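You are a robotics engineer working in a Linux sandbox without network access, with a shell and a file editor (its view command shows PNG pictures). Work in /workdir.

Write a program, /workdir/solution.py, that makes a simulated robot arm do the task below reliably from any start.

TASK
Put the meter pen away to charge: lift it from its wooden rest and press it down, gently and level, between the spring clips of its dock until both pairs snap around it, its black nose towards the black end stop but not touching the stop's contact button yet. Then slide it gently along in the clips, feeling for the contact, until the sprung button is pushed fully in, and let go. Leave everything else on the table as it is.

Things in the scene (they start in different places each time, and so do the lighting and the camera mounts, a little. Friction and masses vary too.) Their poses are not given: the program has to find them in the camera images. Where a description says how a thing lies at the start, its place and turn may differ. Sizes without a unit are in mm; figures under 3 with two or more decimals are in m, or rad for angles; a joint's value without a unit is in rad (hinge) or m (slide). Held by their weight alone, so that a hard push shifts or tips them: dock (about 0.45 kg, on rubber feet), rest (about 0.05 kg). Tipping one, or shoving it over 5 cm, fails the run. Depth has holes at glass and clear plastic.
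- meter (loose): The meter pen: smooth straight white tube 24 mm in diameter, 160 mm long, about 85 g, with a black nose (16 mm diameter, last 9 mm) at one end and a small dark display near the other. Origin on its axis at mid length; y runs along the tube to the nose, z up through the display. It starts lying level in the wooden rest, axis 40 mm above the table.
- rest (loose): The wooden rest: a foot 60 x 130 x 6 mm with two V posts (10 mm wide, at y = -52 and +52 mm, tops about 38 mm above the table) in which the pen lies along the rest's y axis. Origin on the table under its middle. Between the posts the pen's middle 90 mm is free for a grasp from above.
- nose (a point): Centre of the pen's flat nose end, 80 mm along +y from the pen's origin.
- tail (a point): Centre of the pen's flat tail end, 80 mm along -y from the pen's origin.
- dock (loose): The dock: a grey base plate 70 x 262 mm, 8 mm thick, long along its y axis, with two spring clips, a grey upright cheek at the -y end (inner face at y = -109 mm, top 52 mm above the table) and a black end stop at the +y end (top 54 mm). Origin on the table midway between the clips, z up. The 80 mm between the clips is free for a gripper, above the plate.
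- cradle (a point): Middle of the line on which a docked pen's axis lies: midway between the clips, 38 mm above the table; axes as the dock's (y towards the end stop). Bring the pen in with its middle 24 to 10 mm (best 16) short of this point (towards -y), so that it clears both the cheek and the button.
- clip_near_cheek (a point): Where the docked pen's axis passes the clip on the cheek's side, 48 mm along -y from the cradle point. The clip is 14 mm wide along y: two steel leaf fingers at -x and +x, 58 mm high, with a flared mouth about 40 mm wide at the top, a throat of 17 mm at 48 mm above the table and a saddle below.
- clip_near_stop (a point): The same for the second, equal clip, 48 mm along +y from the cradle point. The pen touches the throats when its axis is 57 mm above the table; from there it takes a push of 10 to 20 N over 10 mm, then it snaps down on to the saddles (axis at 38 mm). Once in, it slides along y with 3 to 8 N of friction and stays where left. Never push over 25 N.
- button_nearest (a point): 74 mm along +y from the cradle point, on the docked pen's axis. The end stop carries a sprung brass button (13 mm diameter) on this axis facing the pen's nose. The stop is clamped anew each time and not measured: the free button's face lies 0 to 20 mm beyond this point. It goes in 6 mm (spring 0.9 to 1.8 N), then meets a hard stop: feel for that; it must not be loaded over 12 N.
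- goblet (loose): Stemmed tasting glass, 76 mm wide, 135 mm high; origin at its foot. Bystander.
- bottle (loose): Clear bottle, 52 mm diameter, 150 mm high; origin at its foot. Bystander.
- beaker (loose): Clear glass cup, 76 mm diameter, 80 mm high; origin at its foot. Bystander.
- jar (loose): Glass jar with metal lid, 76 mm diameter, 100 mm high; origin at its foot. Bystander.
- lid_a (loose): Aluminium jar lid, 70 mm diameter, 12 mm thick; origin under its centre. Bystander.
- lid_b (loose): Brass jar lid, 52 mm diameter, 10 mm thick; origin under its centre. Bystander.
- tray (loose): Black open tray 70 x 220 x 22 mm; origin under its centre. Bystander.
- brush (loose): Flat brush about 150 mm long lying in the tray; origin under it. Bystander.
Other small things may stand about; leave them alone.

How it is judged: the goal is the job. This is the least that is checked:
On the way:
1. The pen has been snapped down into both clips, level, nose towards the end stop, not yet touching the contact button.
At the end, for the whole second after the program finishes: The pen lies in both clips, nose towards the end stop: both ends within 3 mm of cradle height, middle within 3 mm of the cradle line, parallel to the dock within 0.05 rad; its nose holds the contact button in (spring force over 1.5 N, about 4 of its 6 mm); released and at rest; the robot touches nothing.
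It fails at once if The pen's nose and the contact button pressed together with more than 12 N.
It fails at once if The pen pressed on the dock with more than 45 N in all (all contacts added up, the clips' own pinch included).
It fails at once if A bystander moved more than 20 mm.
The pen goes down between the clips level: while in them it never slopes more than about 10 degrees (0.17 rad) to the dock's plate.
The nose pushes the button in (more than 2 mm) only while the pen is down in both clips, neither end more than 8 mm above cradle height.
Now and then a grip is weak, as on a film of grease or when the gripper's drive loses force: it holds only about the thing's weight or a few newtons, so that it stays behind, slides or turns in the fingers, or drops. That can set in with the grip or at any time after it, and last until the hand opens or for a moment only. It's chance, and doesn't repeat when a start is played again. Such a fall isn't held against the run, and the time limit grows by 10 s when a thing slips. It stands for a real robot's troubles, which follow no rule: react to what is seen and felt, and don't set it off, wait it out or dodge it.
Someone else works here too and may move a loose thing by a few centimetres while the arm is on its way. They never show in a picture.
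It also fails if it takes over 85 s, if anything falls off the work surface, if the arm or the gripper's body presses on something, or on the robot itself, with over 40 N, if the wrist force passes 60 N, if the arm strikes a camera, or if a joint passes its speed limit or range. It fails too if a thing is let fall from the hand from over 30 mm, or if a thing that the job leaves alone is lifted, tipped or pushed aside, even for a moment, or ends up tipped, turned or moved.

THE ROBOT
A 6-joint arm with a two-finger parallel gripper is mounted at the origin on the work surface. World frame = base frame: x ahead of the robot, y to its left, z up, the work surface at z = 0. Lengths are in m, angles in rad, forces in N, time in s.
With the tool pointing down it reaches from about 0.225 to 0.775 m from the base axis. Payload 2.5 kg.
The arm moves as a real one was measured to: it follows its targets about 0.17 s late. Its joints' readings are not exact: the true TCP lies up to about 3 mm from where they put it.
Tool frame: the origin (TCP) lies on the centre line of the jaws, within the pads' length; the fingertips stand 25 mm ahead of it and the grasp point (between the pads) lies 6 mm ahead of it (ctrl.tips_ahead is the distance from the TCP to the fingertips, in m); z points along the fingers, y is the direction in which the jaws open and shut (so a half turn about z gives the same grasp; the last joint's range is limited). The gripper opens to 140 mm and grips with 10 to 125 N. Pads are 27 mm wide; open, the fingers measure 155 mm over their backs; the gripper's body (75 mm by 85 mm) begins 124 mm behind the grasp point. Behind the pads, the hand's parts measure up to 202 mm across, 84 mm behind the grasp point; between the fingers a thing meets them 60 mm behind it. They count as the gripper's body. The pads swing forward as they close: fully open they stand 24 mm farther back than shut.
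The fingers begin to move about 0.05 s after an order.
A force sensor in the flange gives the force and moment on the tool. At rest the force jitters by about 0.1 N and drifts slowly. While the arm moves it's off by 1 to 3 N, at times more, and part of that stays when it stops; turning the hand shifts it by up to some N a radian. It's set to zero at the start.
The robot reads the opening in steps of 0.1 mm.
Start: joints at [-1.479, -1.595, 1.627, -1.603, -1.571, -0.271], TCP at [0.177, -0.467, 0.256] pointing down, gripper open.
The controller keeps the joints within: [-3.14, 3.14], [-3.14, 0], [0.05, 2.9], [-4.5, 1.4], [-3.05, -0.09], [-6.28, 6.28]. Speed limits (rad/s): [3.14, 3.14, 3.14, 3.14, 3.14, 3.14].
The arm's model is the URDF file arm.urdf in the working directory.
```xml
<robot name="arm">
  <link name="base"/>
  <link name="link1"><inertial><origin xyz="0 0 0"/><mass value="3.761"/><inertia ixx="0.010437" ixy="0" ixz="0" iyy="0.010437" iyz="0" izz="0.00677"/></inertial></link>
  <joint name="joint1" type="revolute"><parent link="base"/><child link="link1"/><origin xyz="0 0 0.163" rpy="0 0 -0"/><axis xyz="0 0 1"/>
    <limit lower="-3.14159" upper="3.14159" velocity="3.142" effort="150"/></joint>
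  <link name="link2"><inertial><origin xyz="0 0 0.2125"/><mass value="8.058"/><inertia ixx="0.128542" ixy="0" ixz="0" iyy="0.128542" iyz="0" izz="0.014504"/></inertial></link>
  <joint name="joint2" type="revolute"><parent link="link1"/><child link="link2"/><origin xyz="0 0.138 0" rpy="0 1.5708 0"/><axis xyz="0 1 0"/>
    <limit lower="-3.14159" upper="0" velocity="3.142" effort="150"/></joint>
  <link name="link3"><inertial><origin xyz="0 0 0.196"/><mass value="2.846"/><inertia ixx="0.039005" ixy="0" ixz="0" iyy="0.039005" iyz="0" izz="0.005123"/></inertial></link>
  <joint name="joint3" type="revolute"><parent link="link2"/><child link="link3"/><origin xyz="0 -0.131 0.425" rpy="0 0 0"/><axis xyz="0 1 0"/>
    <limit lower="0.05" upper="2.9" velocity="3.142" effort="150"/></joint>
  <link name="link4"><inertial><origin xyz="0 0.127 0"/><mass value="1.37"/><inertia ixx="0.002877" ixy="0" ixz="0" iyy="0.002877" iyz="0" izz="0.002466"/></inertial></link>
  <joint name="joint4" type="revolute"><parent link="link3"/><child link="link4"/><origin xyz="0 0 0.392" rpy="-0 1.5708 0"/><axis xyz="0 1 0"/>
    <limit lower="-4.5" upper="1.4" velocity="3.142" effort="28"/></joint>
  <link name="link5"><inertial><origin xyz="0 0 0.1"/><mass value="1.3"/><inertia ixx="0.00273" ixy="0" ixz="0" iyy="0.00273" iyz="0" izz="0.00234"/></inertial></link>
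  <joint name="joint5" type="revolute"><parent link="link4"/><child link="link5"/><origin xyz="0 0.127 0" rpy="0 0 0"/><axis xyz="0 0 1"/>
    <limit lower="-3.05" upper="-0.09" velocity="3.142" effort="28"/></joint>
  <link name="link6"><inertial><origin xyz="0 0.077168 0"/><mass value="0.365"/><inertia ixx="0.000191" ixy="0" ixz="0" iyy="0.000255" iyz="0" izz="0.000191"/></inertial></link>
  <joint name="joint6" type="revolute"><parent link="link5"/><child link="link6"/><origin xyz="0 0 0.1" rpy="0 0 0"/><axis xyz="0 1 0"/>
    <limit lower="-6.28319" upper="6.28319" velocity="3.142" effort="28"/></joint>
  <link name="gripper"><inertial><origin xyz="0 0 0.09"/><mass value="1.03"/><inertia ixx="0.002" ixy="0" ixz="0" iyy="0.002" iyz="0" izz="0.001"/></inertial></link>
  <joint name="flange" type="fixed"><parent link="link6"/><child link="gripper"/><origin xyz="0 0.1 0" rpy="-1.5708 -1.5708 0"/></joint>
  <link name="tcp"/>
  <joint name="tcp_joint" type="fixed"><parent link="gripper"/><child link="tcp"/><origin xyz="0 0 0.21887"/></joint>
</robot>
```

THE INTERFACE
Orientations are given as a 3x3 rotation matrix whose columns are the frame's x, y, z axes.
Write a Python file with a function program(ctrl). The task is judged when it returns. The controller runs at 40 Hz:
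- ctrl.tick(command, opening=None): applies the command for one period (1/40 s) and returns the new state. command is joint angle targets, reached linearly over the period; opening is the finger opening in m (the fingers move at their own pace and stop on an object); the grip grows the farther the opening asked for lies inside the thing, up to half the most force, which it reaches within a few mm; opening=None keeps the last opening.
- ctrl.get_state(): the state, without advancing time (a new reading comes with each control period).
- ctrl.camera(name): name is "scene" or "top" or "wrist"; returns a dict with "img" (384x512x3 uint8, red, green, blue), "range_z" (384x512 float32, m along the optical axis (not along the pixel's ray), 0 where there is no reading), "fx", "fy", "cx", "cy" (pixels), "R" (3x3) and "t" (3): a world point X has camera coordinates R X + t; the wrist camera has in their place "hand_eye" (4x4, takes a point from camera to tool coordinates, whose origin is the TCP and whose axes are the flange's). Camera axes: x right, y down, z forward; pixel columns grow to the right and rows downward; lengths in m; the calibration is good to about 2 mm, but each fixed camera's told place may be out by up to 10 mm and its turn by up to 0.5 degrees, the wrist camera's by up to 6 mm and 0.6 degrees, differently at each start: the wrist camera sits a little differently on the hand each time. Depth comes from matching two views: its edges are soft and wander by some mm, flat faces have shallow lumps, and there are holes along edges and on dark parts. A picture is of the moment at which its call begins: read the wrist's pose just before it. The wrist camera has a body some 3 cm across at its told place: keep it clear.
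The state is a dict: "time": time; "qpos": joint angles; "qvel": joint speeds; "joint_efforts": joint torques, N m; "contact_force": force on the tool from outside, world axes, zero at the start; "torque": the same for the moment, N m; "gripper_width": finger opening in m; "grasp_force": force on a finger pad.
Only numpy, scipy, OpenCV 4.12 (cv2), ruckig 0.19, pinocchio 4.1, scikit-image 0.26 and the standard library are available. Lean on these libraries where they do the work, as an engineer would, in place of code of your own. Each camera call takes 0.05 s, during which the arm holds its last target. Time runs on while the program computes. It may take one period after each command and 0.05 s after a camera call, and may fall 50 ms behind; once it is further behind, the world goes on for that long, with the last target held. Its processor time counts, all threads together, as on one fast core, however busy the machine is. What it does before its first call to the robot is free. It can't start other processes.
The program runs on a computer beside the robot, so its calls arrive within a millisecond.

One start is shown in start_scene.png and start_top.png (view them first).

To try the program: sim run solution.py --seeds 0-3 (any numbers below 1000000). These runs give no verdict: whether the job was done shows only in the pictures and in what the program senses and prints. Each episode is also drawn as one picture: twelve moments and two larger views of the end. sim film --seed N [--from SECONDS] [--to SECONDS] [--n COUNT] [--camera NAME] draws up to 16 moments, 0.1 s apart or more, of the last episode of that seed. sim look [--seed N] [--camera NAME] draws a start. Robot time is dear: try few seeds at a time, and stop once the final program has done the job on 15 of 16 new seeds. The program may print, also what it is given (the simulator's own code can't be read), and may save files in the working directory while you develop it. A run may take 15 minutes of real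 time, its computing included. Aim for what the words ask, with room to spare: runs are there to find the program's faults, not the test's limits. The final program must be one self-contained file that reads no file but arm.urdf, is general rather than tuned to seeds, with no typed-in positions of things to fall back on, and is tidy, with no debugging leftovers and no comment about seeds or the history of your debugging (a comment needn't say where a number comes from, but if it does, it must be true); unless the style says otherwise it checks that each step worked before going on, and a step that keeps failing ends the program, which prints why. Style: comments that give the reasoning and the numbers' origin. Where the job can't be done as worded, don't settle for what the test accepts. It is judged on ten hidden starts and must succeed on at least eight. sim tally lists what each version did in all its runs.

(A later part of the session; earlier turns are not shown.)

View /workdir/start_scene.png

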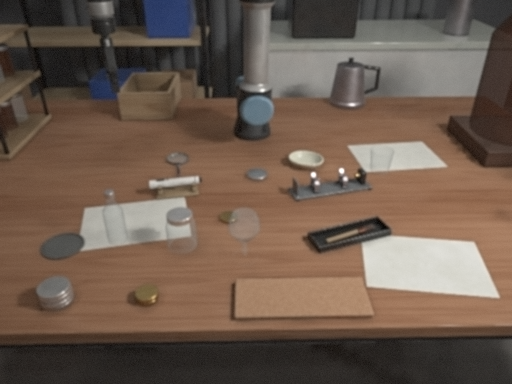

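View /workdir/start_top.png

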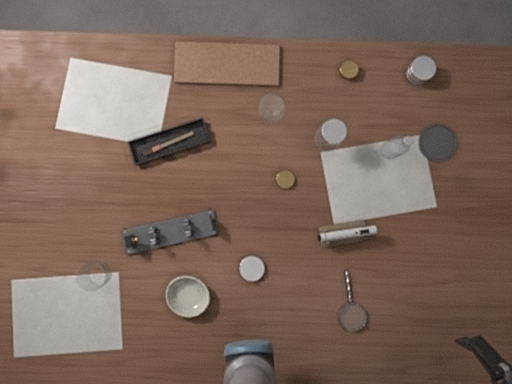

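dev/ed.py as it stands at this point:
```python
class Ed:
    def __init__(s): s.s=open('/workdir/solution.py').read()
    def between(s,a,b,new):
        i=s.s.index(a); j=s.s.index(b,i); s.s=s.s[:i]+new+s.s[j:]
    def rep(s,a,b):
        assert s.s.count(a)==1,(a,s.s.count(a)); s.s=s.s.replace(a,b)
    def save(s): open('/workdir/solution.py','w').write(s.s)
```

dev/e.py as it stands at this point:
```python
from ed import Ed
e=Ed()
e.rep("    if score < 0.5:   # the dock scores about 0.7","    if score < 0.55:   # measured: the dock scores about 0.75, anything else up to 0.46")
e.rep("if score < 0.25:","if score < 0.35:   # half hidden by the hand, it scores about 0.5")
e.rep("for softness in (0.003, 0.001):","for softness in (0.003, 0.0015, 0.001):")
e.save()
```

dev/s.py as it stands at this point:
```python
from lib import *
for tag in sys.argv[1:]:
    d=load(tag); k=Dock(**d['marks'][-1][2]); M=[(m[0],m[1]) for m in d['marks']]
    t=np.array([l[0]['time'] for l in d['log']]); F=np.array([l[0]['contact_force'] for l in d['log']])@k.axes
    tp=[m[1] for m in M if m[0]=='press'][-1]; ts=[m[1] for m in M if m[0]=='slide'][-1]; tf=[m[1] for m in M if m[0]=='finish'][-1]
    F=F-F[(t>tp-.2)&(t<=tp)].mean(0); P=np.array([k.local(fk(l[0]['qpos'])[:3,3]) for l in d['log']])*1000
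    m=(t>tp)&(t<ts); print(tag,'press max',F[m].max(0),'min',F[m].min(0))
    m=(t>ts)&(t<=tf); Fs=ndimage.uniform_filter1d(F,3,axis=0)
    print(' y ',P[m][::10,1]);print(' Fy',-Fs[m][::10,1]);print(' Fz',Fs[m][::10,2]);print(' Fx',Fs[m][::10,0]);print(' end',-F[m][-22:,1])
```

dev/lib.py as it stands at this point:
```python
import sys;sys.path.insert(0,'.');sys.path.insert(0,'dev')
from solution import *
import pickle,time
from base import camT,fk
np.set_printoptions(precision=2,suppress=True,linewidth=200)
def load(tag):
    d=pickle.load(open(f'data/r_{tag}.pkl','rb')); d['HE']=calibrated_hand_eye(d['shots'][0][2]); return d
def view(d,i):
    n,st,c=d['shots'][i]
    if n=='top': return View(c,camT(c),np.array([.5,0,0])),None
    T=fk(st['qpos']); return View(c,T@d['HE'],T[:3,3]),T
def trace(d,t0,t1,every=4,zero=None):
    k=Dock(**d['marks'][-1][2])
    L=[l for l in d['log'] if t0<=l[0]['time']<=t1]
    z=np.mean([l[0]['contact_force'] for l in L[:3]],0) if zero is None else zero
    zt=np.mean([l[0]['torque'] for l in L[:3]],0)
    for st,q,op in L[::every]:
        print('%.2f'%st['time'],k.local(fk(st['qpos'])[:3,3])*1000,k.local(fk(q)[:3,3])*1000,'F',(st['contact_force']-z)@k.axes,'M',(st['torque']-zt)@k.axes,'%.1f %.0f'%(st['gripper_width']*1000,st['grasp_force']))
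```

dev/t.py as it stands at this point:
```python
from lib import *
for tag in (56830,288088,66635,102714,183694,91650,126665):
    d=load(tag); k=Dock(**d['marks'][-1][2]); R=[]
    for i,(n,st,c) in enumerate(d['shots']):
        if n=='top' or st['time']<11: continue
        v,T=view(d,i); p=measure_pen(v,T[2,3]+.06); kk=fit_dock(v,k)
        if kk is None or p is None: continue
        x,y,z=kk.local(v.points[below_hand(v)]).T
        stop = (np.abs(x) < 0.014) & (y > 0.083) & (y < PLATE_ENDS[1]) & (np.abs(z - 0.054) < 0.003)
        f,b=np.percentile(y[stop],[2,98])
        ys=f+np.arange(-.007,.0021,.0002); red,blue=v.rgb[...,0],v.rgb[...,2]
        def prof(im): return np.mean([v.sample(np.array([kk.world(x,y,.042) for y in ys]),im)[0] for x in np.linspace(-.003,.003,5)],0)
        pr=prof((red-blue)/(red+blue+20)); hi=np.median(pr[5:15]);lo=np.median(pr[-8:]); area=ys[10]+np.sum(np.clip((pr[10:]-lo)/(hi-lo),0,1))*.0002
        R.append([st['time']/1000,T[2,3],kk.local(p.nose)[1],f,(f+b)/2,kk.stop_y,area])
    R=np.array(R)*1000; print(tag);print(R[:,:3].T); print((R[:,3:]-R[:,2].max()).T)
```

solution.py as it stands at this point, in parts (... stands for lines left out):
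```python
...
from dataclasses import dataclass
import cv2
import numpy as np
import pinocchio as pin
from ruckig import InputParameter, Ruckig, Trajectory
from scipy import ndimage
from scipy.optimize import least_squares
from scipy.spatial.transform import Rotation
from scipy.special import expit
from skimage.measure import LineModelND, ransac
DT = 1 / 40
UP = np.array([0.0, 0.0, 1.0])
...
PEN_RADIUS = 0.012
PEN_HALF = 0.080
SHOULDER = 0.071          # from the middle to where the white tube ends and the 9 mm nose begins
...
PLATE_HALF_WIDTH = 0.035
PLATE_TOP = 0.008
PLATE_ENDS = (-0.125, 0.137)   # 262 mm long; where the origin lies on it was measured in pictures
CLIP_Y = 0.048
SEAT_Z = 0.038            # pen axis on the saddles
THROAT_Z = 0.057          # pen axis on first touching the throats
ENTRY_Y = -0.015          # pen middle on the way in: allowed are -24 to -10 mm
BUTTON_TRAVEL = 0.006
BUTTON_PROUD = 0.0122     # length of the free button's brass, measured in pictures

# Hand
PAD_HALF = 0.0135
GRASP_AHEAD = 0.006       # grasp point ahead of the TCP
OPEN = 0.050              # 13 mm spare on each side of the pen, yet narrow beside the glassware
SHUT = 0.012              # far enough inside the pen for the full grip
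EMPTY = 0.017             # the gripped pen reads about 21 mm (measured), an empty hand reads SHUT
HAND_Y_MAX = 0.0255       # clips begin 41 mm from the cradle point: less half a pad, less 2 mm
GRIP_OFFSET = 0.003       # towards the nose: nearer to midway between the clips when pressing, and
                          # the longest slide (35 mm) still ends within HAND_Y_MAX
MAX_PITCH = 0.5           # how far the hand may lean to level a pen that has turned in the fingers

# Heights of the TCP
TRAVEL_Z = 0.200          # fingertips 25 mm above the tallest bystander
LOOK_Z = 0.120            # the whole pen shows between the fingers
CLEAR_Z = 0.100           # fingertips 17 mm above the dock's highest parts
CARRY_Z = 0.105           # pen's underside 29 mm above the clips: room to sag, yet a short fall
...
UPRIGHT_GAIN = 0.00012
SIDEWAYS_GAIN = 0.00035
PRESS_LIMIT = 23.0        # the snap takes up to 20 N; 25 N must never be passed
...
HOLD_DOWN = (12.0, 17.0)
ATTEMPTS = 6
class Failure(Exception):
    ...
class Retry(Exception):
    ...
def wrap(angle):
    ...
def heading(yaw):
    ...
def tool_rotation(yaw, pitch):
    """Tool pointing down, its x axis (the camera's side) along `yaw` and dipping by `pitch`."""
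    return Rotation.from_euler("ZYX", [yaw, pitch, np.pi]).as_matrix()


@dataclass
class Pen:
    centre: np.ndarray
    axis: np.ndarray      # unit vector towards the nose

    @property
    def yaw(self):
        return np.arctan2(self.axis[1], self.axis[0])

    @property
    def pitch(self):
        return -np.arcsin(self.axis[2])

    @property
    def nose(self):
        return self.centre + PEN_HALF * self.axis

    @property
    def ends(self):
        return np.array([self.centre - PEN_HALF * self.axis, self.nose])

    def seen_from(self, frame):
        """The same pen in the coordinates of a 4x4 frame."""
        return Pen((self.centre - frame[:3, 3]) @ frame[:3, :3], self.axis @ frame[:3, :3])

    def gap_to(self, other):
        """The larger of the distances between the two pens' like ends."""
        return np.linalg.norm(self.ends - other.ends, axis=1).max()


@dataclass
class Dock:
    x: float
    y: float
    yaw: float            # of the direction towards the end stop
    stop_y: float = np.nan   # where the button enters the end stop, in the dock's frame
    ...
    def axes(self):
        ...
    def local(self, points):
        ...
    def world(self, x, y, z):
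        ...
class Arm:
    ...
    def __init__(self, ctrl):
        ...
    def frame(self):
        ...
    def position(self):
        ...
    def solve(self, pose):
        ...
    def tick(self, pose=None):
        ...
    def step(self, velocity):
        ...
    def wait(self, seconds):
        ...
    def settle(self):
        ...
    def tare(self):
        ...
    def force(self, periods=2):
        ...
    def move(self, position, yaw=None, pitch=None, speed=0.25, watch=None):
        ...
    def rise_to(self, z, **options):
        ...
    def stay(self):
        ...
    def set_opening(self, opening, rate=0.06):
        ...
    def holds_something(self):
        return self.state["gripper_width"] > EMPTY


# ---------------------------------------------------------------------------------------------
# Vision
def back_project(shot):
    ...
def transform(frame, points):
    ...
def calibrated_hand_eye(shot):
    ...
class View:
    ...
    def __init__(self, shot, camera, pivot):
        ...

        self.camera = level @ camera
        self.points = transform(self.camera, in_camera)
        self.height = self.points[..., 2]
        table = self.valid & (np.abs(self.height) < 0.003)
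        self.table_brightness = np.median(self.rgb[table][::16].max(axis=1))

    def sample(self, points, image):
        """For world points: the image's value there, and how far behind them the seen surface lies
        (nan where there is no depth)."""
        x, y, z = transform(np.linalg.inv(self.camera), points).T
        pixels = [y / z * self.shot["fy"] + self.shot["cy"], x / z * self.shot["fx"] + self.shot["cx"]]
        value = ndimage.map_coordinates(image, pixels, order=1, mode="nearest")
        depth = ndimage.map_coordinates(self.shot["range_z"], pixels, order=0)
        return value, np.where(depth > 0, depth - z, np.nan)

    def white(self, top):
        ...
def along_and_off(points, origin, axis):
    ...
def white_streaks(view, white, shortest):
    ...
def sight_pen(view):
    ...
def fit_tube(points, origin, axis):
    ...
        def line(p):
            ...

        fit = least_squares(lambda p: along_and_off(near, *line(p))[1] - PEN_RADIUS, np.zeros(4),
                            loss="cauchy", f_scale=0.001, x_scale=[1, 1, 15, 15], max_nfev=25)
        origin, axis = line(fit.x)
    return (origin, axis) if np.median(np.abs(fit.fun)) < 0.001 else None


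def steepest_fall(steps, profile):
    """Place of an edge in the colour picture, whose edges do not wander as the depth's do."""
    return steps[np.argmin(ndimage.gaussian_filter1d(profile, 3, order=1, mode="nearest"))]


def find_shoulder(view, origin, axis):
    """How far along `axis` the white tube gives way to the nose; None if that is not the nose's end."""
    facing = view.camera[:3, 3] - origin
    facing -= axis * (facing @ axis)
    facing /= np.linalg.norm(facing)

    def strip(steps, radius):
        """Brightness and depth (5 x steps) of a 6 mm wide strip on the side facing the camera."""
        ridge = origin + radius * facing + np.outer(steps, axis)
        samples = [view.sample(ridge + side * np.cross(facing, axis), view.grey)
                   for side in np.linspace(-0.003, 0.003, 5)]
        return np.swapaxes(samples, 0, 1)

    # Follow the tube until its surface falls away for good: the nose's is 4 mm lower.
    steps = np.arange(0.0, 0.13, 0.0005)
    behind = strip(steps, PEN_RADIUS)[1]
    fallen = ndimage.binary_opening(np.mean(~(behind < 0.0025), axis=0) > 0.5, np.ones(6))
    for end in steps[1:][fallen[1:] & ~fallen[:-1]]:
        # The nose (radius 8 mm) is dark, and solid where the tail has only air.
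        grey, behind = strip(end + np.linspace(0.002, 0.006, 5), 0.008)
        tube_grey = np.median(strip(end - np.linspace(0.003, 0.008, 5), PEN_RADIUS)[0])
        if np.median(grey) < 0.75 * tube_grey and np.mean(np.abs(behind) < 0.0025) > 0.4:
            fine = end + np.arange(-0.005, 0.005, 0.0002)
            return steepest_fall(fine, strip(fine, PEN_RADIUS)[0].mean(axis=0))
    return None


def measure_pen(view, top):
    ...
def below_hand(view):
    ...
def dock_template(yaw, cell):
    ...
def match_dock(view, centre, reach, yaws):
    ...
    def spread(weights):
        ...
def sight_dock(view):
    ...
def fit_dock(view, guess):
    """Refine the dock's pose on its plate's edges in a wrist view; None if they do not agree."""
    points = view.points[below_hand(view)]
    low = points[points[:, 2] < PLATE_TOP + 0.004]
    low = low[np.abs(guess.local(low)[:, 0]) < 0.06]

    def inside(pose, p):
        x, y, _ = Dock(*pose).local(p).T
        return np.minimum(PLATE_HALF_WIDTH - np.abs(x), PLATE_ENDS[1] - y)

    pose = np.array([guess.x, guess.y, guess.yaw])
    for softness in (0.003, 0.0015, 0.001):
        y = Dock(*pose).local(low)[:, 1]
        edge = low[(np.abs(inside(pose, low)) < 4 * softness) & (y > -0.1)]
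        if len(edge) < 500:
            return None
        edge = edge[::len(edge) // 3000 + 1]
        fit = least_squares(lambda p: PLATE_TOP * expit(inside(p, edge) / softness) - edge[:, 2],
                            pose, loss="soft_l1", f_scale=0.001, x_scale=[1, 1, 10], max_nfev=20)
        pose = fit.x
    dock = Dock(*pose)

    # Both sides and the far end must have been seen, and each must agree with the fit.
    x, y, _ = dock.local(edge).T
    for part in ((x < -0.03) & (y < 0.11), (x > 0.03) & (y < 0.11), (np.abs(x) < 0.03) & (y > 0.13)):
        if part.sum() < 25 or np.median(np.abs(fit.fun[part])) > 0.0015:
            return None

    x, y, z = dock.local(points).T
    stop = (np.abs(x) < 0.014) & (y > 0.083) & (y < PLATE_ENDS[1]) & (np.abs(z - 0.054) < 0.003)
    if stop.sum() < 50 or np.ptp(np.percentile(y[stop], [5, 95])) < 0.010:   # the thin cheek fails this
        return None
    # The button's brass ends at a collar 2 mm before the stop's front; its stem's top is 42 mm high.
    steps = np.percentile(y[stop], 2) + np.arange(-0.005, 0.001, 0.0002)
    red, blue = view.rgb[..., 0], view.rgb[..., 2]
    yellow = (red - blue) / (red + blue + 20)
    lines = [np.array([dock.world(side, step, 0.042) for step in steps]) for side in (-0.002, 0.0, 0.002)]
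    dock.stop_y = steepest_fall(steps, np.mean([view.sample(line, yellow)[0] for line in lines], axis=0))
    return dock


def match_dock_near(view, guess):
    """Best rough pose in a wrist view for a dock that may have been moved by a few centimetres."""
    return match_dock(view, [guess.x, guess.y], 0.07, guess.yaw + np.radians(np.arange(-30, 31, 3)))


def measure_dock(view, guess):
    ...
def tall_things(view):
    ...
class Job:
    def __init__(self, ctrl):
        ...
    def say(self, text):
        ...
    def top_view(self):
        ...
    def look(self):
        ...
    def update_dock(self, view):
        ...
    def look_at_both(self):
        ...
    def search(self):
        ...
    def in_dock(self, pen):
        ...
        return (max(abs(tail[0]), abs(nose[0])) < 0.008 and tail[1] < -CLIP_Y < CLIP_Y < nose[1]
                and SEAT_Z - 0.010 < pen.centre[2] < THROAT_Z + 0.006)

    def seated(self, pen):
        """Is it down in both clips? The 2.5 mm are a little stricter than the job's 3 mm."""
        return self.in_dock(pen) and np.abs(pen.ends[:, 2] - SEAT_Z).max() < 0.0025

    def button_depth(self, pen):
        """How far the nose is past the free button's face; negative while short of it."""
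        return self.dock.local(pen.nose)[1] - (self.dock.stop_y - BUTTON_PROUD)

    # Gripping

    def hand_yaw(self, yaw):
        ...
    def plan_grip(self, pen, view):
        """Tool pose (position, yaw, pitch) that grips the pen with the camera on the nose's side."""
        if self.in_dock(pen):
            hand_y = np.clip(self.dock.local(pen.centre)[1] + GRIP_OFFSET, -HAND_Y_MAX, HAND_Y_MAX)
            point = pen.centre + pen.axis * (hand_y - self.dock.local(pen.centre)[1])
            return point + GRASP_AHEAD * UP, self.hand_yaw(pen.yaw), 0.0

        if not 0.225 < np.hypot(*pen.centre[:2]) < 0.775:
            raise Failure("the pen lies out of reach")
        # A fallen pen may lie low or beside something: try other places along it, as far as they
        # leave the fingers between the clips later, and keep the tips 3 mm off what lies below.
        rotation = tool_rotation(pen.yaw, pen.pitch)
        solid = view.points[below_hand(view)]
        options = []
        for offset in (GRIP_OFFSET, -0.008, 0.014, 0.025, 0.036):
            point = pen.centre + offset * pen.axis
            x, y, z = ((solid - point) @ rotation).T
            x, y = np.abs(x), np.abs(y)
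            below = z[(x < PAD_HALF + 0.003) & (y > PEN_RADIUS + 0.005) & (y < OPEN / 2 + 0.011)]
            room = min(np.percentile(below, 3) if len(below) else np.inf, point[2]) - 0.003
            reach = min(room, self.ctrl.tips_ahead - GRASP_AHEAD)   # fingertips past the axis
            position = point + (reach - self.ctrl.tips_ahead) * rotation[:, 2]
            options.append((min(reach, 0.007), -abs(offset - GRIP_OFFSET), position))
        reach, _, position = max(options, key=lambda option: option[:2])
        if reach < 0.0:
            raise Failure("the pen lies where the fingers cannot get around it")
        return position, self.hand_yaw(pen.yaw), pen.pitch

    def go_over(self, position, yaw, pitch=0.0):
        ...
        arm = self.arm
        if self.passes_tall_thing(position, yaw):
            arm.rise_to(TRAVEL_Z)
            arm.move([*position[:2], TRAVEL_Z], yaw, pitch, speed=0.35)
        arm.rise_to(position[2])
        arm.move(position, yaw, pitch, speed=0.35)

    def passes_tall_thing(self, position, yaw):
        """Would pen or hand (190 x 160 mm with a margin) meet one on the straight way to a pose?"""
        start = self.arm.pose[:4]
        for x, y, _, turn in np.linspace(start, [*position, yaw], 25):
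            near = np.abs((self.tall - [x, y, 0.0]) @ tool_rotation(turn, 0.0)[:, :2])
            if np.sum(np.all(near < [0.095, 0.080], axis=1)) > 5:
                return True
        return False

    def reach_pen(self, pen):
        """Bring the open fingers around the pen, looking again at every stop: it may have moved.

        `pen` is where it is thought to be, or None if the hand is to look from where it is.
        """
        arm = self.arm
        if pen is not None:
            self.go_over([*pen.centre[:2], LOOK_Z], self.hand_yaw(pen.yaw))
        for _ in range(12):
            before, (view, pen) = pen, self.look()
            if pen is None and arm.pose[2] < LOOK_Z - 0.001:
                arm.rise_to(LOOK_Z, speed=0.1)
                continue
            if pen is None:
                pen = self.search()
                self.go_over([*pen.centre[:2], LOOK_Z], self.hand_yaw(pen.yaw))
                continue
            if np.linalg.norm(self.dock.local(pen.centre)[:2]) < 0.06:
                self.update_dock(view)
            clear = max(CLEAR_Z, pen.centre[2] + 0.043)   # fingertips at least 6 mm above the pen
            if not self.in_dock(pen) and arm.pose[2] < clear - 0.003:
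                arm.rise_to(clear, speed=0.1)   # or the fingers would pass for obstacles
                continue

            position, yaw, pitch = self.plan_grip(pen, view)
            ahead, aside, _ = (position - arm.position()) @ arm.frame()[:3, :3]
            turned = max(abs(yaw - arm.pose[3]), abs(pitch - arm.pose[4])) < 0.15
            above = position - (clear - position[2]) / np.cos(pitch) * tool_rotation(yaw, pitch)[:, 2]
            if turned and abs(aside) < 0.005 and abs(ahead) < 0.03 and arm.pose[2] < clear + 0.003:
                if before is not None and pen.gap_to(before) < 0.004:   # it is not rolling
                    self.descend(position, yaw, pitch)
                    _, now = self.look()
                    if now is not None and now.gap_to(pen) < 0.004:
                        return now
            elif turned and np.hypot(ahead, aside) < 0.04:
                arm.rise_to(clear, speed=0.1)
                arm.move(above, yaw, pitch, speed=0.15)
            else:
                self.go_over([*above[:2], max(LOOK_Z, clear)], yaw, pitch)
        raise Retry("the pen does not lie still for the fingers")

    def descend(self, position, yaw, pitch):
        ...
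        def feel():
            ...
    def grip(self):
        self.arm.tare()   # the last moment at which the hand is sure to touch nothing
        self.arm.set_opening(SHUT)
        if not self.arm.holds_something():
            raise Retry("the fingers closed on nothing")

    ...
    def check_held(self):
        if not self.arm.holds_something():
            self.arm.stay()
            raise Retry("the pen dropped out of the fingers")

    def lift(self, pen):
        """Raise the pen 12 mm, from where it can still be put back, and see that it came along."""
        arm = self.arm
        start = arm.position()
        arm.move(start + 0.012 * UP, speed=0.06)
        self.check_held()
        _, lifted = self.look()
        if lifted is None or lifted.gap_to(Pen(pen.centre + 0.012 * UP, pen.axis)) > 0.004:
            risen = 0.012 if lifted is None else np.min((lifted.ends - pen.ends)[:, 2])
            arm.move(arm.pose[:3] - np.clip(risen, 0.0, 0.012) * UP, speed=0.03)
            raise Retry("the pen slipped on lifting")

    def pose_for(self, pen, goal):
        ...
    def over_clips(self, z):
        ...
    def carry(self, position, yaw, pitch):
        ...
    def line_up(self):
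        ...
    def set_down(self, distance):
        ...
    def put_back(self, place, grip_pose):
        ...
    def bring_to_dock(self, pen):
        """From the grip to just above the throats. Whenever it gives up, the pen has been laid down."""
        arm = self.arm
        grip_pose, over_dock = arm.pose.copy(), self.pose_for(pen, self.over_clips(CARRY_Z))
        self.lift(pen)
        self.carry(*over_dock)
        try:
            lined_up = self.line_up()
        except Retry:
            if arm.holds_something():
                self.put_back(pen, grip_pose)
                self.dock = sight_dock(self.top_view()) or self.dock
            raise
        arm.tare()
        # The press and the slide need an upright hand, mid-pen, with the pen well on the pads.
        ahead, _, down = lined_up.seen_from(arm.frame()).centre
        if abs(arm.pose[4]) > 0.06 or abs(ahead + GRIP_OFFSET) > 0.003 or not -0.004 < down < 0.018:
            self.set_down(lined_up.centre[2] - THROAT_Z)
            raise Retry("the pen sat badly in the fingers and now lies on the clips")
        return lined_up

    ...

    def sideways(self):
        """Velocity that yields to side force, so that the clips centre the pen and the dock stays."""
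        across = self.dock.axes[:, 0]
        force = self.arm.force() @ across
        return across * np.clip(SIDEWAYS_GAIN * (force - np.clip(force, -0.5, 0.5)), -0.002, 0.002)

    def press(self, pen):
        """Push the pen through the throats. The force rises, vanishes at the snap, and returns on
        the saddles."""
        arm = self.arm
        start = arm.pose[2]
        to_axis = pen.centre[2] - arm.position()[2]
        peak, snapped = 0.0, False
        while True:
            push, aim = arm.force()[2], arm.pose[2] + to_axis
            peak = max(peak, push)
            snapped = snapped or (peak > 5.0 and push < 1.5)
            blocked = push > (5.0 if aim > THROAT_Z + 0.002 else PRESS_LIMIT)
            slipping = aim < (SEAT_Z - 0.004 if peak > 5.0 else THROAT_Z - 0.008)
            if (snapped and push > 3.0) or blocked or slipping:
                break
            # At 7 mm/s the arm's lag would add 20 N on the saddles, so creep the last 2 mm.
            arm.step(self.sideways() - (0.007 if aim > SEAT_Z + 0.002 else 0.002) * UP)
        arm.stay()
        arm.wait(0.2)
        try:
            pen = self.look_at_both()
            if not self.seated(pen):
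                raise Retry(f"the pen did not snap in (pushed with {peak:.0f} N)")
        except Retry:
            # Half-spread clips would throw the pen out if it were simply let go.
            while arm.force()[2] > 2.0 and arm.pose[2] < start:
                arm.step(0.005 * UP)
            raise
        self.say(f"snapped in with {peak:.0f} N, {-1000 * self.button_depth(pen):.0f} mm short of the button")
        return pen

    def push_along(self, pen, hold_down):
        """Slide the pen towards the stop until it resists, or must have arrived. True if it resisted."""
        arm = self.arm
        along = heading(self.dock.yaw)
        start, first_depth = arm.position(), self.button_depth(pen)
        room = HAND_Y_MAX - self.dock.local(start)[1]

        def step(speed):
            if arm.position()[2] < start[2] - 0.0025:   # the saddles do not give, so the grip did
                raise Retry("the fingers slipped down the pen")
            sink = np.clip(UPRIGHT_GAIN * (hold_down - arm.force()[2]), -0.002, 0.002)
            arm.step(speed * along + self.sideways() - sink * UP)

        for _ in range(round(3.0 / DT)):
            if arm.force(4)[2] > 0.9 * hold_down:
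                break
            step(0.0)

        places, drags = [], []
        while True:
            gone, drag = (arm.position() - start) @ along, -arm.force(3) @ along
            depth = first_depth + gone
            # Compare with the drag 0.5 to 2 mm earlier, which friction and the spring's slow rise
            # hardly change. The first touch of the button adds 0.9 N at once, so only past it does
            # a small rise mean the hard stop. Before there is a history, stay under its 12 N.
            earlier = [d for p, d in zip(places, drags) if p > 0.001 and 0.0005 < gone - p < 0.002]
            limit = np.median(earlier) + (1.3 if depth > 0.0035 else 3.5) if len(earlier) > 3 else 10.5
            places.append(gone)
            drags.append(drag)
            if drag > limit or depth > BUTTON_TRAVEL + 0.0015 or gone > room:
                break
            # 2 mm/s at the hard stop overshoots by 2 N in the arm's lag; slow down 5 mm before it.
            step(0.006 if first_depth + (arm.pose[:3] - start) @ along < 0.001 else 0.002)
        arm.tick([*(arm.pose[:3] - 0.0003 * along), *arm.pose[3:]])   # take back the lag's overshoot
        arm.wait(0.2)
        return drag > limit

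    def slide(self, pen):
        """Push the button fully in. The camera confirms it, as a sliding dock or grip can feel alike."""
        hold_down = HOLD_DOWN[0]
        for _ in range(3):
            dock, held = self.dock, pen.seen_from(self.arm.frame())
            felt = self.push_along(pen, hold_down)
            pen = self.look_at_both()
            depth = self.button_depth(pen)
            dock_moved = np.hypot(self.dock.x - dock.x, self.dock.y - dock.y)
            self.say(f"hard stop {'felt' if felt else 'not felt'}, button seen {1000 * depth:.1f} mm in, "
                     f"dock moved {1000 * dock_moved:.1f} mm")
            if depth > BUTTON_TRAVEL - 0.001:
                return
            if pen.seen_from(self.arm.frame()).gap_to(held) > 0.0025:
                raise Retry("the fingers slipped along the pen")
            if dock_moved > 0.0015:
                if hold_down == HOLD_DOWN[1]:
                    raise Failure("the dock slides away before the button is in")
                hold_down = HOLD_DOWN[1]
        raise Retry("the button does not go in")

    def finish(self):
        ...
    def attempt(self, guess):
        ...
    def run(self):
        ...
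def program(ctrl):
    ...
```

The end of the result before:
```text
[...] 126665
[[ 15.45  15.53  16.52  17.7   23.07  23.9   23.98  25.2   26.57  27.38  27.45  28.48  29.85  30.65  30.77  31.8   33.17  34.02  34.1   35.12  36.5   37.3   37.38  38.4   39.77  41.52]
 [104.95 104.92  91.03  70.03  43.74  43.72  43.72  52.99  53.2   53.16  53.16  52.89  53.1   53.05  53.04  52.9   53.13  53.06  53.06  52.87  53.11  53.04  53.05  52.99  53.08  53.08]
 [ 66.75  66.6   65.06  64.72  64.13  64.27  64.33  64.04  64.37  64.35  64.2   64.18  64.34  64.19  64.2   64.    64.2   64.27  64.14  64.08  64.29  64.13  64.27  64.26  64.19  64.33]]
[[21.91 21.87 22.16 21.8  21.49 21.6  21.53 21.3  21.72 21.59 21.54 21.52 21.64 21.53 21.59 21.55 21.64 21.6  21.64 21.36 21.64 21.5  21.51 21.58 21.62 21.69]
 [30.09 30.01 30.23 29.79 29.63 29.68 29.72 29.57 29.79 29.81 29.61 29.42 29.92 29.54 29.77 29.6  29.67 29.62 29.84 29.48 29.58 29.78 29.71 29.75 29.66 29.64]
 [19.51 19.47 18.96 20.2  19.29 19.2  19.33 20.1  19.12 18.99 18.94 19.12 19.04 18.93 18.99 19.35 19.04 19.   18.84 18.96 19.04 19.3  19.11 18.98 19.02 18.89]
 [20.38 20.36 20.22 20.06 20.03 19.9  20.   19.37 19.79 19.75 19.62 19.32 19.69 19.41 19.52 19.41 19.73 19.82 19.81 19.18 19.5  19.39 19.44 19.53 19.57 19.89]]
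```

```bash
cd /workdir; cat > dev/e.py <<'E'
from ed import Ed
e=Ed()
e.rep("BUTTON_PROUD = 0.0122     # length of the free button's brass, measured in pictures","BUTTON_AHEAD = 0.0221     # from the end stop's middle to the free button's face (measured)")
e.rep("self.dock.stop_y - BUTTON_PROUD","self.dock.stop_y - BUTTON_AHEAD")
e.rep("# where the button enters the end stop, in the dock's frame","# the end stop's middle, in the dock's frame")
e.between("    x, y, z = dock.local(points).T\n    stop =","def match_dock_near",'''    # The end stop is placed anew each time. Its flat top is 54 mm high and, unlike the cheek's, long.
    x, y, z = dock.local(points).T
    stop = (np.abs(x) < 0.014) & (y > 0.083) & (y < PLATE_ENDS[1]) & (np.abs(z - 0.054) < 0.003)
    if stop.sum() < 50:
        return None
    front, back = np.percentile(y[stop], [2, 98])
    dock.stop_y = (front + back) / 2
    return dock if 0.012 < back - front < 0.022 else None


''')
e.between("def steepest_fall","def find_shoulder","")
e.rep('''            return steepest_fall(fine, strip(fine, PEN_RADIUS)[0].mean(axis=0))
''','''            profile = strip(fine, PEN_RADIUS)[0].mean(axis=0)
            return fine[np.argmin(ndimage.gaussian_filter1d(profile, 3, order=1, mode="nearest"))]
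''')
e.rep("            fine = end +","            # Colour edges do not wander as the depth's do: take the steepest fall in brightness.\n            fine = end +")
e.rep("np.cross(facing, axis), view.grey)","np.cross(facing, axis))")
e.rep("def sample(self, points, image):","def sample(self, points):")
e.rep("the image's value there","the brightness there")
e.rep("value = ndimage.map_coordinates(image,","grey = ndimage.map_coordinates(self.grey,")
e.rep("return value, np.where","return grey, np.where")
e.rep('''        return self.state["gripper_width"] > EMPTY
''','''        return self.state["gripper_width"] > EMPTY

    def holds_firmly(self):
        return self.holds_something() and self.state["grasp_force"] > FIRM
''')
e.rep("HAND_Y_MAX = ","FIRM = 40.0               # the full grip reads 61 N (measured)\nHAND_Y_MAX = ")
e.rep('''        if not self.arm.holds_something():
            raise Retry("the fingers closed on nothing")''','''        if not self.arm.holds_firmly():
            raise Retry("the fingers got no firm hold")''')
e.rep('''        if lifted is None or lifted.gap_to(Pen(pen.centre + 0.012 * UP, pen.axis)) > 0.004:
''','''        expected = Pen(pen.centre + 0.012 * UP, pen.axis)
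        if lifted is None or lifted.gap_to(expected) > 0.004 or not arm.holds_firmly():
''')
e.rep('raise Retry("the pen slipped on lifting")','raise Retry("the grip gave way on lifting")')
e.rep('''        # The press and the slide need an upright hand, mid-pen, with the pen well on the pads.''','''        # The press and the slide need a firm, upright hand, mid-pen, with the pen well on the pads.''')
e.rep('''        if abs(arm.pose[4]) > 0.06 or abs(ahead + GRIP_OFFSET) > 0.003 or not -0.004 < down < 0.018:
''','''        square = abs(arm.pose[4]) < 0.06 and abs(ahead + GRIP_OFFSET) < 0.003 and -0.004 < down < 0.014
        if not (square and arm.holds_firmly()):
''')
e.between("            hand_y = np.clip(","        if not 0.225",'''            middle_y = self.dock.local(pen.centre)[1]
            offset = np.clip(middle_y + GRIP_OFFSET, -HAND_Y_MAX, HAND_Y_MAX) - middle_y
            pitch = pen.pitch if self.in_one_clip(pen) else 0.0
            position = pen.centre + offset * pen.axis - GRASP_AHEAD * tool_rotation(pen.yaw, pitch)[:, 2]
            return position, self.hand_yaw(pen.yaw), pitch

''')
e.rep('''    def button_depth(''','''    def in_one_clip(self, pen):
        """With one end snapped in and the other on its throat, the pen slopes by 0.2 rad."""
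        return self.in_dock(pen) and abs(pen.pitch) > 0.1

    def button_depth(''')
e.rep('''        return position, self.hand_yaw(pen.yaw), pen.pitch
''','''        # The linkage above the fingers is wider than they are. A rest leaves room for it; a pen
        # on the table may have rolled up to the glassware.
        if pen.centre[2] < 0.03 and self.tall_thing_within(position, pen.yaw, [0.025, 0.065]):
            raise Failure("the pen lies too near something tall to be picked up safely")
        return position, self.hand_yaw(pen.yaw), pen.pitch
''')
e.between("    def passes_tall_thing","    def reach_pen",'''    def tall_thing_within(self, position, yaw, half_size):
        """Does one stand in a rectangle about `position`, sized along and across `yaw`?"""
        near = np.abs((self.tall - position) @ tool_rotation(yaw, 0.0)[:, :2])
        return np.sum(np.all(near < half_size, axis=1)) > 5

    def passes_tall_thing(self, position, yaw):
        """Would pen or hand (190 x 160 mm with a margin) meet one on the straight way to a pose?"""
        return any(self.tall_thing_within(pose[:3], pose[3], [0.095, 0.080])
                   for pose in np.linspace(self.arm.pose[:4], [*position, yaw], 25))

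''')
e.between("    def press(self","    def push_along",'''    def press_down(self, pen):
        """Push the level pen through the throats and return the peak force.

        The force rises to 10 N or more, vanishes at the snap, and returns on the saddles.
        """
        arm = self.arm
        to_axis = pen.centre[2] - arm.position()[2]
        peak, snapped = 0.0, False
        while True:
            push, aim = arm.force()[2], arm.pose[2] + to_axis
            peak = max(peak, push)
            resisted = peak > 7.0
            snapped = snapped or (resisted and push < 1.5)
            blocked = push > (5.0 if aim > THROAT_Z + 0.002 else PRESS_LIMIT)
            slipping = aim < (SEAT_Z - 0.004 if resisted else THROAT_Z - 0.008) or not arm.holds_firmly()
            if (snapped and push > 3.0) or blocked or slipping:
                return peak
            # At 7 mm/s the arm's lag would add 20 N on the saddles, so creep the last 2 mm.
            arm.step(self.sideways() - (0.007 if aim > SEAT_Z + 0.002 else 0.002) * UP)

    def press_raised_end(self, pen):
        """Turn a pen that is in one clip down into the other, and return the peak force."""
        arm = self.arm
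        if self.button_depth(pen) > -0.002:
            raise Failure("the pen is caught in one clip, too near the button to be pressed down")
        goal = Pen(np.array([*pen.centre[:2], SEAT_Z]), heading(pen.yaw))
        position, yaw, pitch = self.pose_for(pen, goal)
        peak = 0.0
        for pose in np.linspace(arm.pose, [*position, yaw, pitch], round(3.0 / DT)):
            arm.tick(pose)
            peak = max(peak, arm.force()[2])
            if peak > PRESS_LIMIT - 3.0:
                break
        arm.settle()
        return peak

    def press(self, pen):
        """Snap the pen into both clips and see that it is down."""
        arm = self.arm
        start = arm.pose[2]
        peak = self.press_raised_end(pen) if self.in_one_clip(pen) else self.press_down(pen)
        arm.stay()
        arm.wait(0.2)
        try:
            pen = self.look_at_both()
            if not self.seated(pen):
                raise Retry(f"the pen did not snap in (pushed with {peak:.0f} N)")
        except Retry:
            # Half-spread clips would throw the pen out if it were simply let go.
            while arm.force()[2] > 2.0 and arm.pose[2] < start:
                arm.step(0.005 * UP)
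            raise
        gap = -1000 * self.button_depth(pen)
        self.say(f"snapped in with {peak:.0f} N, {gap:.0f} mm short of the button")
        return pen

''')
e.rep('''            if arm.position()[2] < start[2] - 0.0025:   # the saddles do not give, so the grip did
                raise Retry("the fingers slipped down the pen")''','''            # The saddles do not give: if the hand sinks, the fingers are slipping.
            if arm.position()[2] < start[2] - 0.0025 or not arm.holds_firmly():
                arm.stay()
                raise Retry("the grip gave way on sliding")''')
e.rep("            if depth > BUTTON_TRAVEL - 0.001:\n","            if depth > BUTTON_TRAVEL - 0.001:   # the reading is good to about 0.7 mm (measured)\n")
e.save()
E
python3 dev/e.py; sed -i 's/LIMIT=80/LIMIT=82/' dev/wrap.py
cat >> dev/wrap.py <<'E'
def nofirm():
    Arm.holds_firmly=Arm.holds_something
E
mk(){ (cat solution.py dev/wrap.py; echo "$2") > dev/$1.py; }
mk fb "nofirm(); HOOK=fault('press',0.2,99,0.0237)"; mk fa "HOOK=fault('line_up',0.5,0.4,0.03)";  mk fc "HOOK=fault('carry',0.5,0.3,0.03)"; 
sim run dev/fb.py --seeds 5; sim run dev/fa.py --seeds 7; sim run dev/fc.py --seeds 8
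```

```text
seed 5: ran (46.74 s, 0.44 s of it while the program computed)
  peaks (forces smoothed over 0.04 s; joint_speed as a share of its limit): {'wrist_N': 14.77, 'joint_speed': 0.35}
  printed:
     24.6 s  the pen did not snap in (pushed with 12 N); gripping again
     35.0 s  snapped in with 7 N, 9 mm short of the button
     42.1 s  hard stop felt, button seen 5.8 mm in, dock moved 0.1 mm
     44.2 s  done: the pen lies in both clips and holds the button 5.6 mm in
      [1 s later] button 5.8 ends [[-0.5, -79.5, 37.7], [-0.3, 80.5, 37.8]] stop 96.8
      marks search@0.0 reach_pen@0.0 descend@5.1 grip@7.2 lift@8.3 carry@9.3 line_up@15.5 press@17.9 reach_pen@25.3 descend@28.3 grip@30.3 press@31.4 slide@35.0 finish@42.1
      tag 126665
seed 5 drawn, picture: /workdir/pics/film_18_5.png
1 run
seed 7: ran (37.05 s, 0.45 s of it while the program computed)
  peaks (forces smoothed over 0.04 s; joint_speed as a share of its limit): {'wrist_N': 15.92, 'joint_speed': 0.38}
  printed:
     17.2 s  the pen sat badly in the fingers and now lies on the clips; gripping again
     24.2 s  snapped in with 15 N, 15 mm short of the button
     32.4 s  hard stop felt, button seen 5.8 mm in, dock moved 0.5 mm
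     34.5 s  done: the pen lies in both clips and holds the button 5.8 mm in
      [1 s later] button 5.7 ends [[-0.4, -74.4, 37.5], [0.2, 85.6, 37.7]] stop 101.9
      marks search@0.0 reach_pen@0.0 descend@5.5 grip@7.7 lift@8.8 carry@9.8 line_up@13.7 set_down@16.1 reach_pen@17.9 descend@18.0 grip@19.2 press@20.4 slide@24.2 finish@32.4
      tag 70666
seed 7 drawn, picture: /workdir/pics/film_19_7.png
1 run
seed 8: ran (41.48 s, 0.56 s of it while the program computed)
  peaks (forces smoothed over 0.04 s; joint_speed as a share of its limit): {'wrist_N': 14.42, 'joint_speed': 0.34}; upsets: ['dock was moved 16 mm at 18.1 s']
  printed:
      9.2 s  the pen dropped out of the fingers; gripping again
     26.5 s  snapped in with 16 N, 26 mm short of the button
     36.7 s  hard stop felt, button seen 5.4 mm in, dock moved 0.7 mm
     38.9 s  done: the pen lies in both clips and holds the button 6.1 mm in
      [1 s later] button 6.4 ends [[-0.4, -62.5, 37.8], [-0.0, 97.5, 37.8]] stop 113.3
      marks search@0.0 reach_pen@0.0 descend@3.7 grip@5.9 lift@7.0 carry@8.0 reach_pen@10.0 descend@10.9 grip@13.0 lift@14.1 carry@15.1 line_up@19.1 press@21.7 slide@26.5 finish@36.7
      tag 251848
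seed 8 drawn, picture: /workdir/pics/film_20_8.png
1 run
```

```bash
cd /workdir; python3 dev/s.py 70666 251848 91650 | grep -v ' Fx\| y '; cat > dev/t.py <<'E'
from lib import *
ims=[]
for tag in (126665,183694,70666,251848):
    d=load(tag); v,_=view(d,1); tall=tall_things(v); p=sight_pen(v); k=sight_dock(v)
    im=np.zeros((400,600,3),'u1'); f=lambda P:(int(300-P[1]*500),int(450-P[0]*500))
    for P in tall: cv2.circle(im,f(P),0,(255,255,255) if P[2]>.12 else (0,160,255),-1)
    for u in np.linspace(0,1,8):
        c=p.centre*(1-u)+k.world(0,-.012,0)*u; a=p.axis*np.sign(p.axis[1]); y=np.arctan2(a[1],a[0])*(1-u)+k.yaw*u; R=tool_rotation(y,0)
        cv2.polylines(im,[np.array([f(c+R@[a*.095,b*.08,0]) for a,b in((1,1),(1,-1),(-1,-1),(-1,1))])],True,(0,255,0))
    ims.append(im)
cv2.imwrite('m.png',np.vstack([np.hstack(ims[:2]),np.hstack(ims[2:])]))
E
python3 dev/t.py
```

View /workdir/m.png

```text
70666 press max [ 2.73  1.3  12.52] min [-2.01 -1.05 -6.49]
   7.7    8.19   8.68   9.17   9.25]
 Fy [-0.18  0.5   0.76  0.98  1.01  1.16  1.09  1.19  1.26  2.99  4.74  5.19  5.18  5.14  5.33  5.23  4.71  4.67  4.59  4.85  6.05  6.12  6.59  6.51  6.68  6.64  6.74  6.98  7.1   7.27  7.1   7.65  8.94]
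 Fz [-1.75  0.81  3.76  5.14  5.98  6.68  7.2   7.49  7.58  8.73  8.67  8.77  8.76  8.56  9.06  9.01  8.9   8.8   8.5   8.74  9.3   9.14  9.22  9.21  9.07  9.    8.86  8.72  9.07  8.96  8.97  9.38 10.01]
 end [7.29 7.32 7.18 7.35 7.16 7.33 7.23 7.67 8.06 8.42 8.65 8.82 9.41 9.32 9.27 9.06 9.02 8.87 8.94 8.89 8.94 8.79]
251848 press max [ 1.94  0.72 15.83] min [-3.03 -1.32 -2.82]
  15.26  15.75  16.24  16.74  17.23  17.72  18.22  18.71  19.19  19.68  20.16  20.59  20.63]
 Fy [0.75 0.71 0.86 0.81 0.74 0.71 0.71 0.67 0.78 4.44 5.53 5.53 5.92 5.82 5.57 5.52 5.58 5.68 5.71 5.76 5.51 5.85 5.7  5.68 5.78 6.26 5.54 6.72 6.97 7.12 7.31 7.06 6.82 6.93 7.16 7.3  7.46 7.36 7.26
 8.16 9.19]
 Fz [ 2.17  4.48  7.04  8.07  8.76  9.32  9.98 10.39 10.88 11.21 10.86 10.62 11.27 11.54 11.73 11.63 11.48 11.48 11.71 11.93 12.19 11.72 11.65 12.16 11.68 11.69 11.96 12.15 12.12 12.06 11.99 12.21 11.94
 11.84 12.   12.14 11.94 12.   11.97 12.14 12.15]
  0.25  0.47  0.24  0.27  0.44  0.32  0.32  0.  ]
 end [7.28 6.95 7.2  7.2  7.18 7.44 7.36 7.76 8.13 8.58 8.78 8.89 9.35 9.52 9.37 9.39 9.07 9.16 9.26 9.15 9.4  9.32]
91650 press max [ 1.62  0.85 12.46] min [-2.43 -4.52 -3.65]
 Fy [0.49 0.51 0.56 0.54 0.63 0.55 0.69 0.76 0.61 0.78 0.8  4.52 4.88 4.76 4.84 5.26 5.26 5.13 5.63 5.51 5.54 5.84 5.92 6.03 7.84]
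 Fz [ 4.66  5.87  7.19  8.19  9.07  9.71 10.24 10.66 11.11 11.41 11.88 13.22 12.63 12.58 12.68 12.25 12.6  12.41 12.48 12.57 12.87 12.84 12.81 12.78 13.26]
 end [6.06 5.9  5.84 5.91 6.   6.19 6.33 6.3  6.42 6.89 7.25 7.48 7.58 7.93 7.89 7.7  7.65 7.65 7.59 7.46 7.55 7.51]
```

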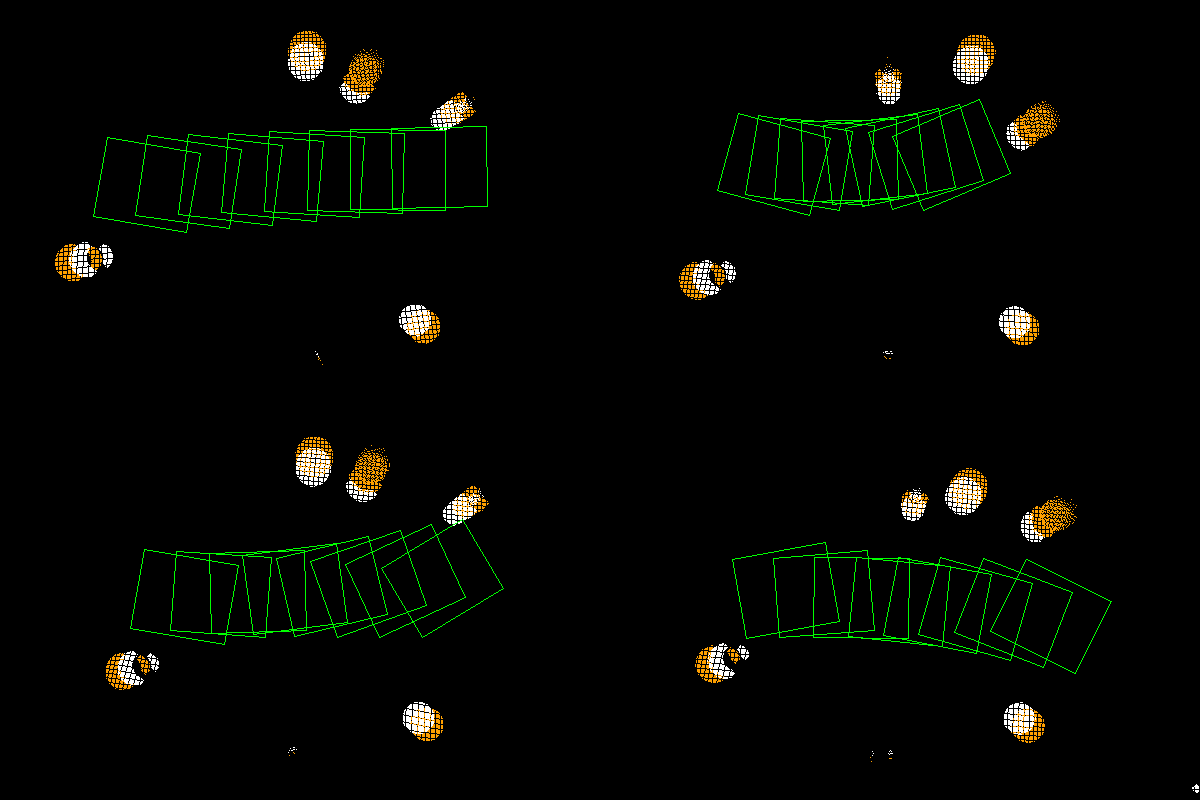

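```bash
cd /workdir; cat > dev/e.py <<'E'
from ed import Ed
e=Ed()
e.rep('''        """Would pen or hand (190 x 160 mm with a margin) meet one on the straight way to a pose?"""
        return any(self.tall_thing_within(pose[:3], pose[3], [0.095, 0.080])''','''        """Would the pen or the fingers (190 x 110 mm with a margin) meet one on the straight way
        to a pose? The hand's wider parts pass above the bottle even at CARRY_Z."""
        return any(self.tall_thing_within(pose[:3], pose[3], [0.095, 0.055])''')
e.save()
E
python3 dev/e.py
cat >> dev/wrap.py <<'E'
def tilt(a):
    S={'g':0,'c':0}; d0,c0=Job.descend,Job.carry
    def descend(self,p,y,pi):
        S['g']+=1
        if S['g']==1:
            g=p+GRASP_AHEAD*tool_rotation(y,pi)[:,2]; pi=a; p=g-GRASP_AHEAD*tool_rotation(y,pi)[:,2]
            self.arm.move(p-.06*tool_rotation(y,pi)[:,2],y,pi)
        return d0(self,p,y,pi)
    def carry(self,p,y,pi):
        S['c']+=1
        if S['c']==1: self.arm.rise_to(.105); pi=0.
        return c0(self,p,y,pi)
    Job.descend=descend;Job.carry=carry
E
mk(){ (cat solution.py dev/wrap.py; echo "$2") > dev/$1.py; }
mk fa "tilt(0.25)"; mk fb "tilt(-0.55)";  mk fc "HOOK=fault('carry',2.3,0.3,0.03)"; 
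sim run dev/fa.py --seeds 9; sim run dev/fb.py --seeds 10; sim run dev/fc.py --seeds 11
```

```text
seed 9: ran (53.47 s, 0.54 s of it while the program computed)
  peaks (forces smoothed over 0.04 s; joint_speed as a share of its limit): {'wrist_N': 14.18, 'joint_speed': 0.29}; upsets: ['dock was moved 22 mm at 28.7 s']
  printed:
      7.8 s  the fingers got no firm hold; gripping again
     18.2 s  the grip gave way on lifting; gripping again
     38.5 s  snapped in with 15 N, 23 mm short of the button
     48.9 s  hard stop felt, button seen 5.8 mm in, dock moved 0.3 mm
     51.0 s  done: the pen lies in both clips and holds the button 5.8 mm in
      [1 s later] button 5.9 ends [[-0.3, -65.4, 37.9], [-0.4, 94.6, 37.8]] stop 110.8
      marks search@0.0 reach_pen@0.0 descend@4.5 grip@6.7 reach_pen@8.5 descend@12.7 grip@14.8 lift@15.9 reach_pen@18.8 descend@20.2 grip@22.4 lift@23.5 carry@25.5 line_up@30.8 press@33.7 slide@38.5 finish@48.9
      tag 253706
seed 9 drawn, picture: /workdir/pics/film_21_9.png
1 run
seed 10: ran (54.3 s, 0.68 s of it while the program computed)
  peaks (forces smoothed over 0.04 s; joint_speed as a share of its limit): {'wrist_N': 15.53, 'joint_speed': 0.33}
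  printed:
     20.8 s  the pen has shifted too far in the fingers; gripping again
     41.2 s  snapped in with 15 N, 19 mm short of the button
     49.7 s  hard stop felt, button seen 5.6 mm in, dock moved 0.4 mm
     51.8 s  done: the pen lies in both clips and holds the button 6.2 mm in
      [1 s later] button 6.2 ends [[-0.0, -69.3, 38.0], [-0.3, 90.7, 37.6]] stop 106.6
      marks search@0.0 reach_pen@0.0 descend@5.0 grip@7.2 lift@8.3 carry@10.3 line_up@12.6 put_back@13.7 carry@13.8 set_down@17.5 reach_pen@21.8 descend@26.1 grip@28.3 lift@29.4 carry@30.4 line_up@33.8 press@36.2 slide@41.2 finish@49.7
      tag 137593
seed 10 drawn, picture: /workdir/pics/film_22_10.png
1 run
seed 11: ran (50.97 s, 0.29 s of it while the program computed)
  peaks (forces smoothed over 0.04 s; joint_speed as a share of its limit): {'wrist_N': 16.18, 'joint_speed': 0.4}
  printed:
      7.6 s  the fingers got no firm hold; gripping again
     16.8 s  the pen dropped out of the fingers; gripping again
     31.7 s  the pen sat badly in the fingers and now lies on the clips; gripping again
     38.8 s  snapped in with 12 N, 12 mm short of the button
     46.4 s  hard stop felt, button seen 5.7 mm in, dock moved 0.2 mm
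     48.5 s  done: the pen lies in both clips and holds the button 6.2 mm in
      [1 s later] button 6.2 ends [[-0.4, -77.3, 37.7], [-0.4, 82.7, 37.8]] stop 98.6
      marks search@0.0 reach_pen@0.0 descend@4.4 grip@6.5 reach_pen@8.3 descend@9.7 grip@11.9 lift@13.0 carry@14.0 reach_pen@17.6 descend@20.4 grip@22.8 lift@23.9 carry@24.9 line_up@28.1 set_down@30.6 reach_pen@32.4 descend@32.5 grip@33.8 press@34.9 slide@38.8 finish@46.4
      tag 247763
seed 11 drawn, picture: /workdir/pics/film_23_11.png
1 run
```

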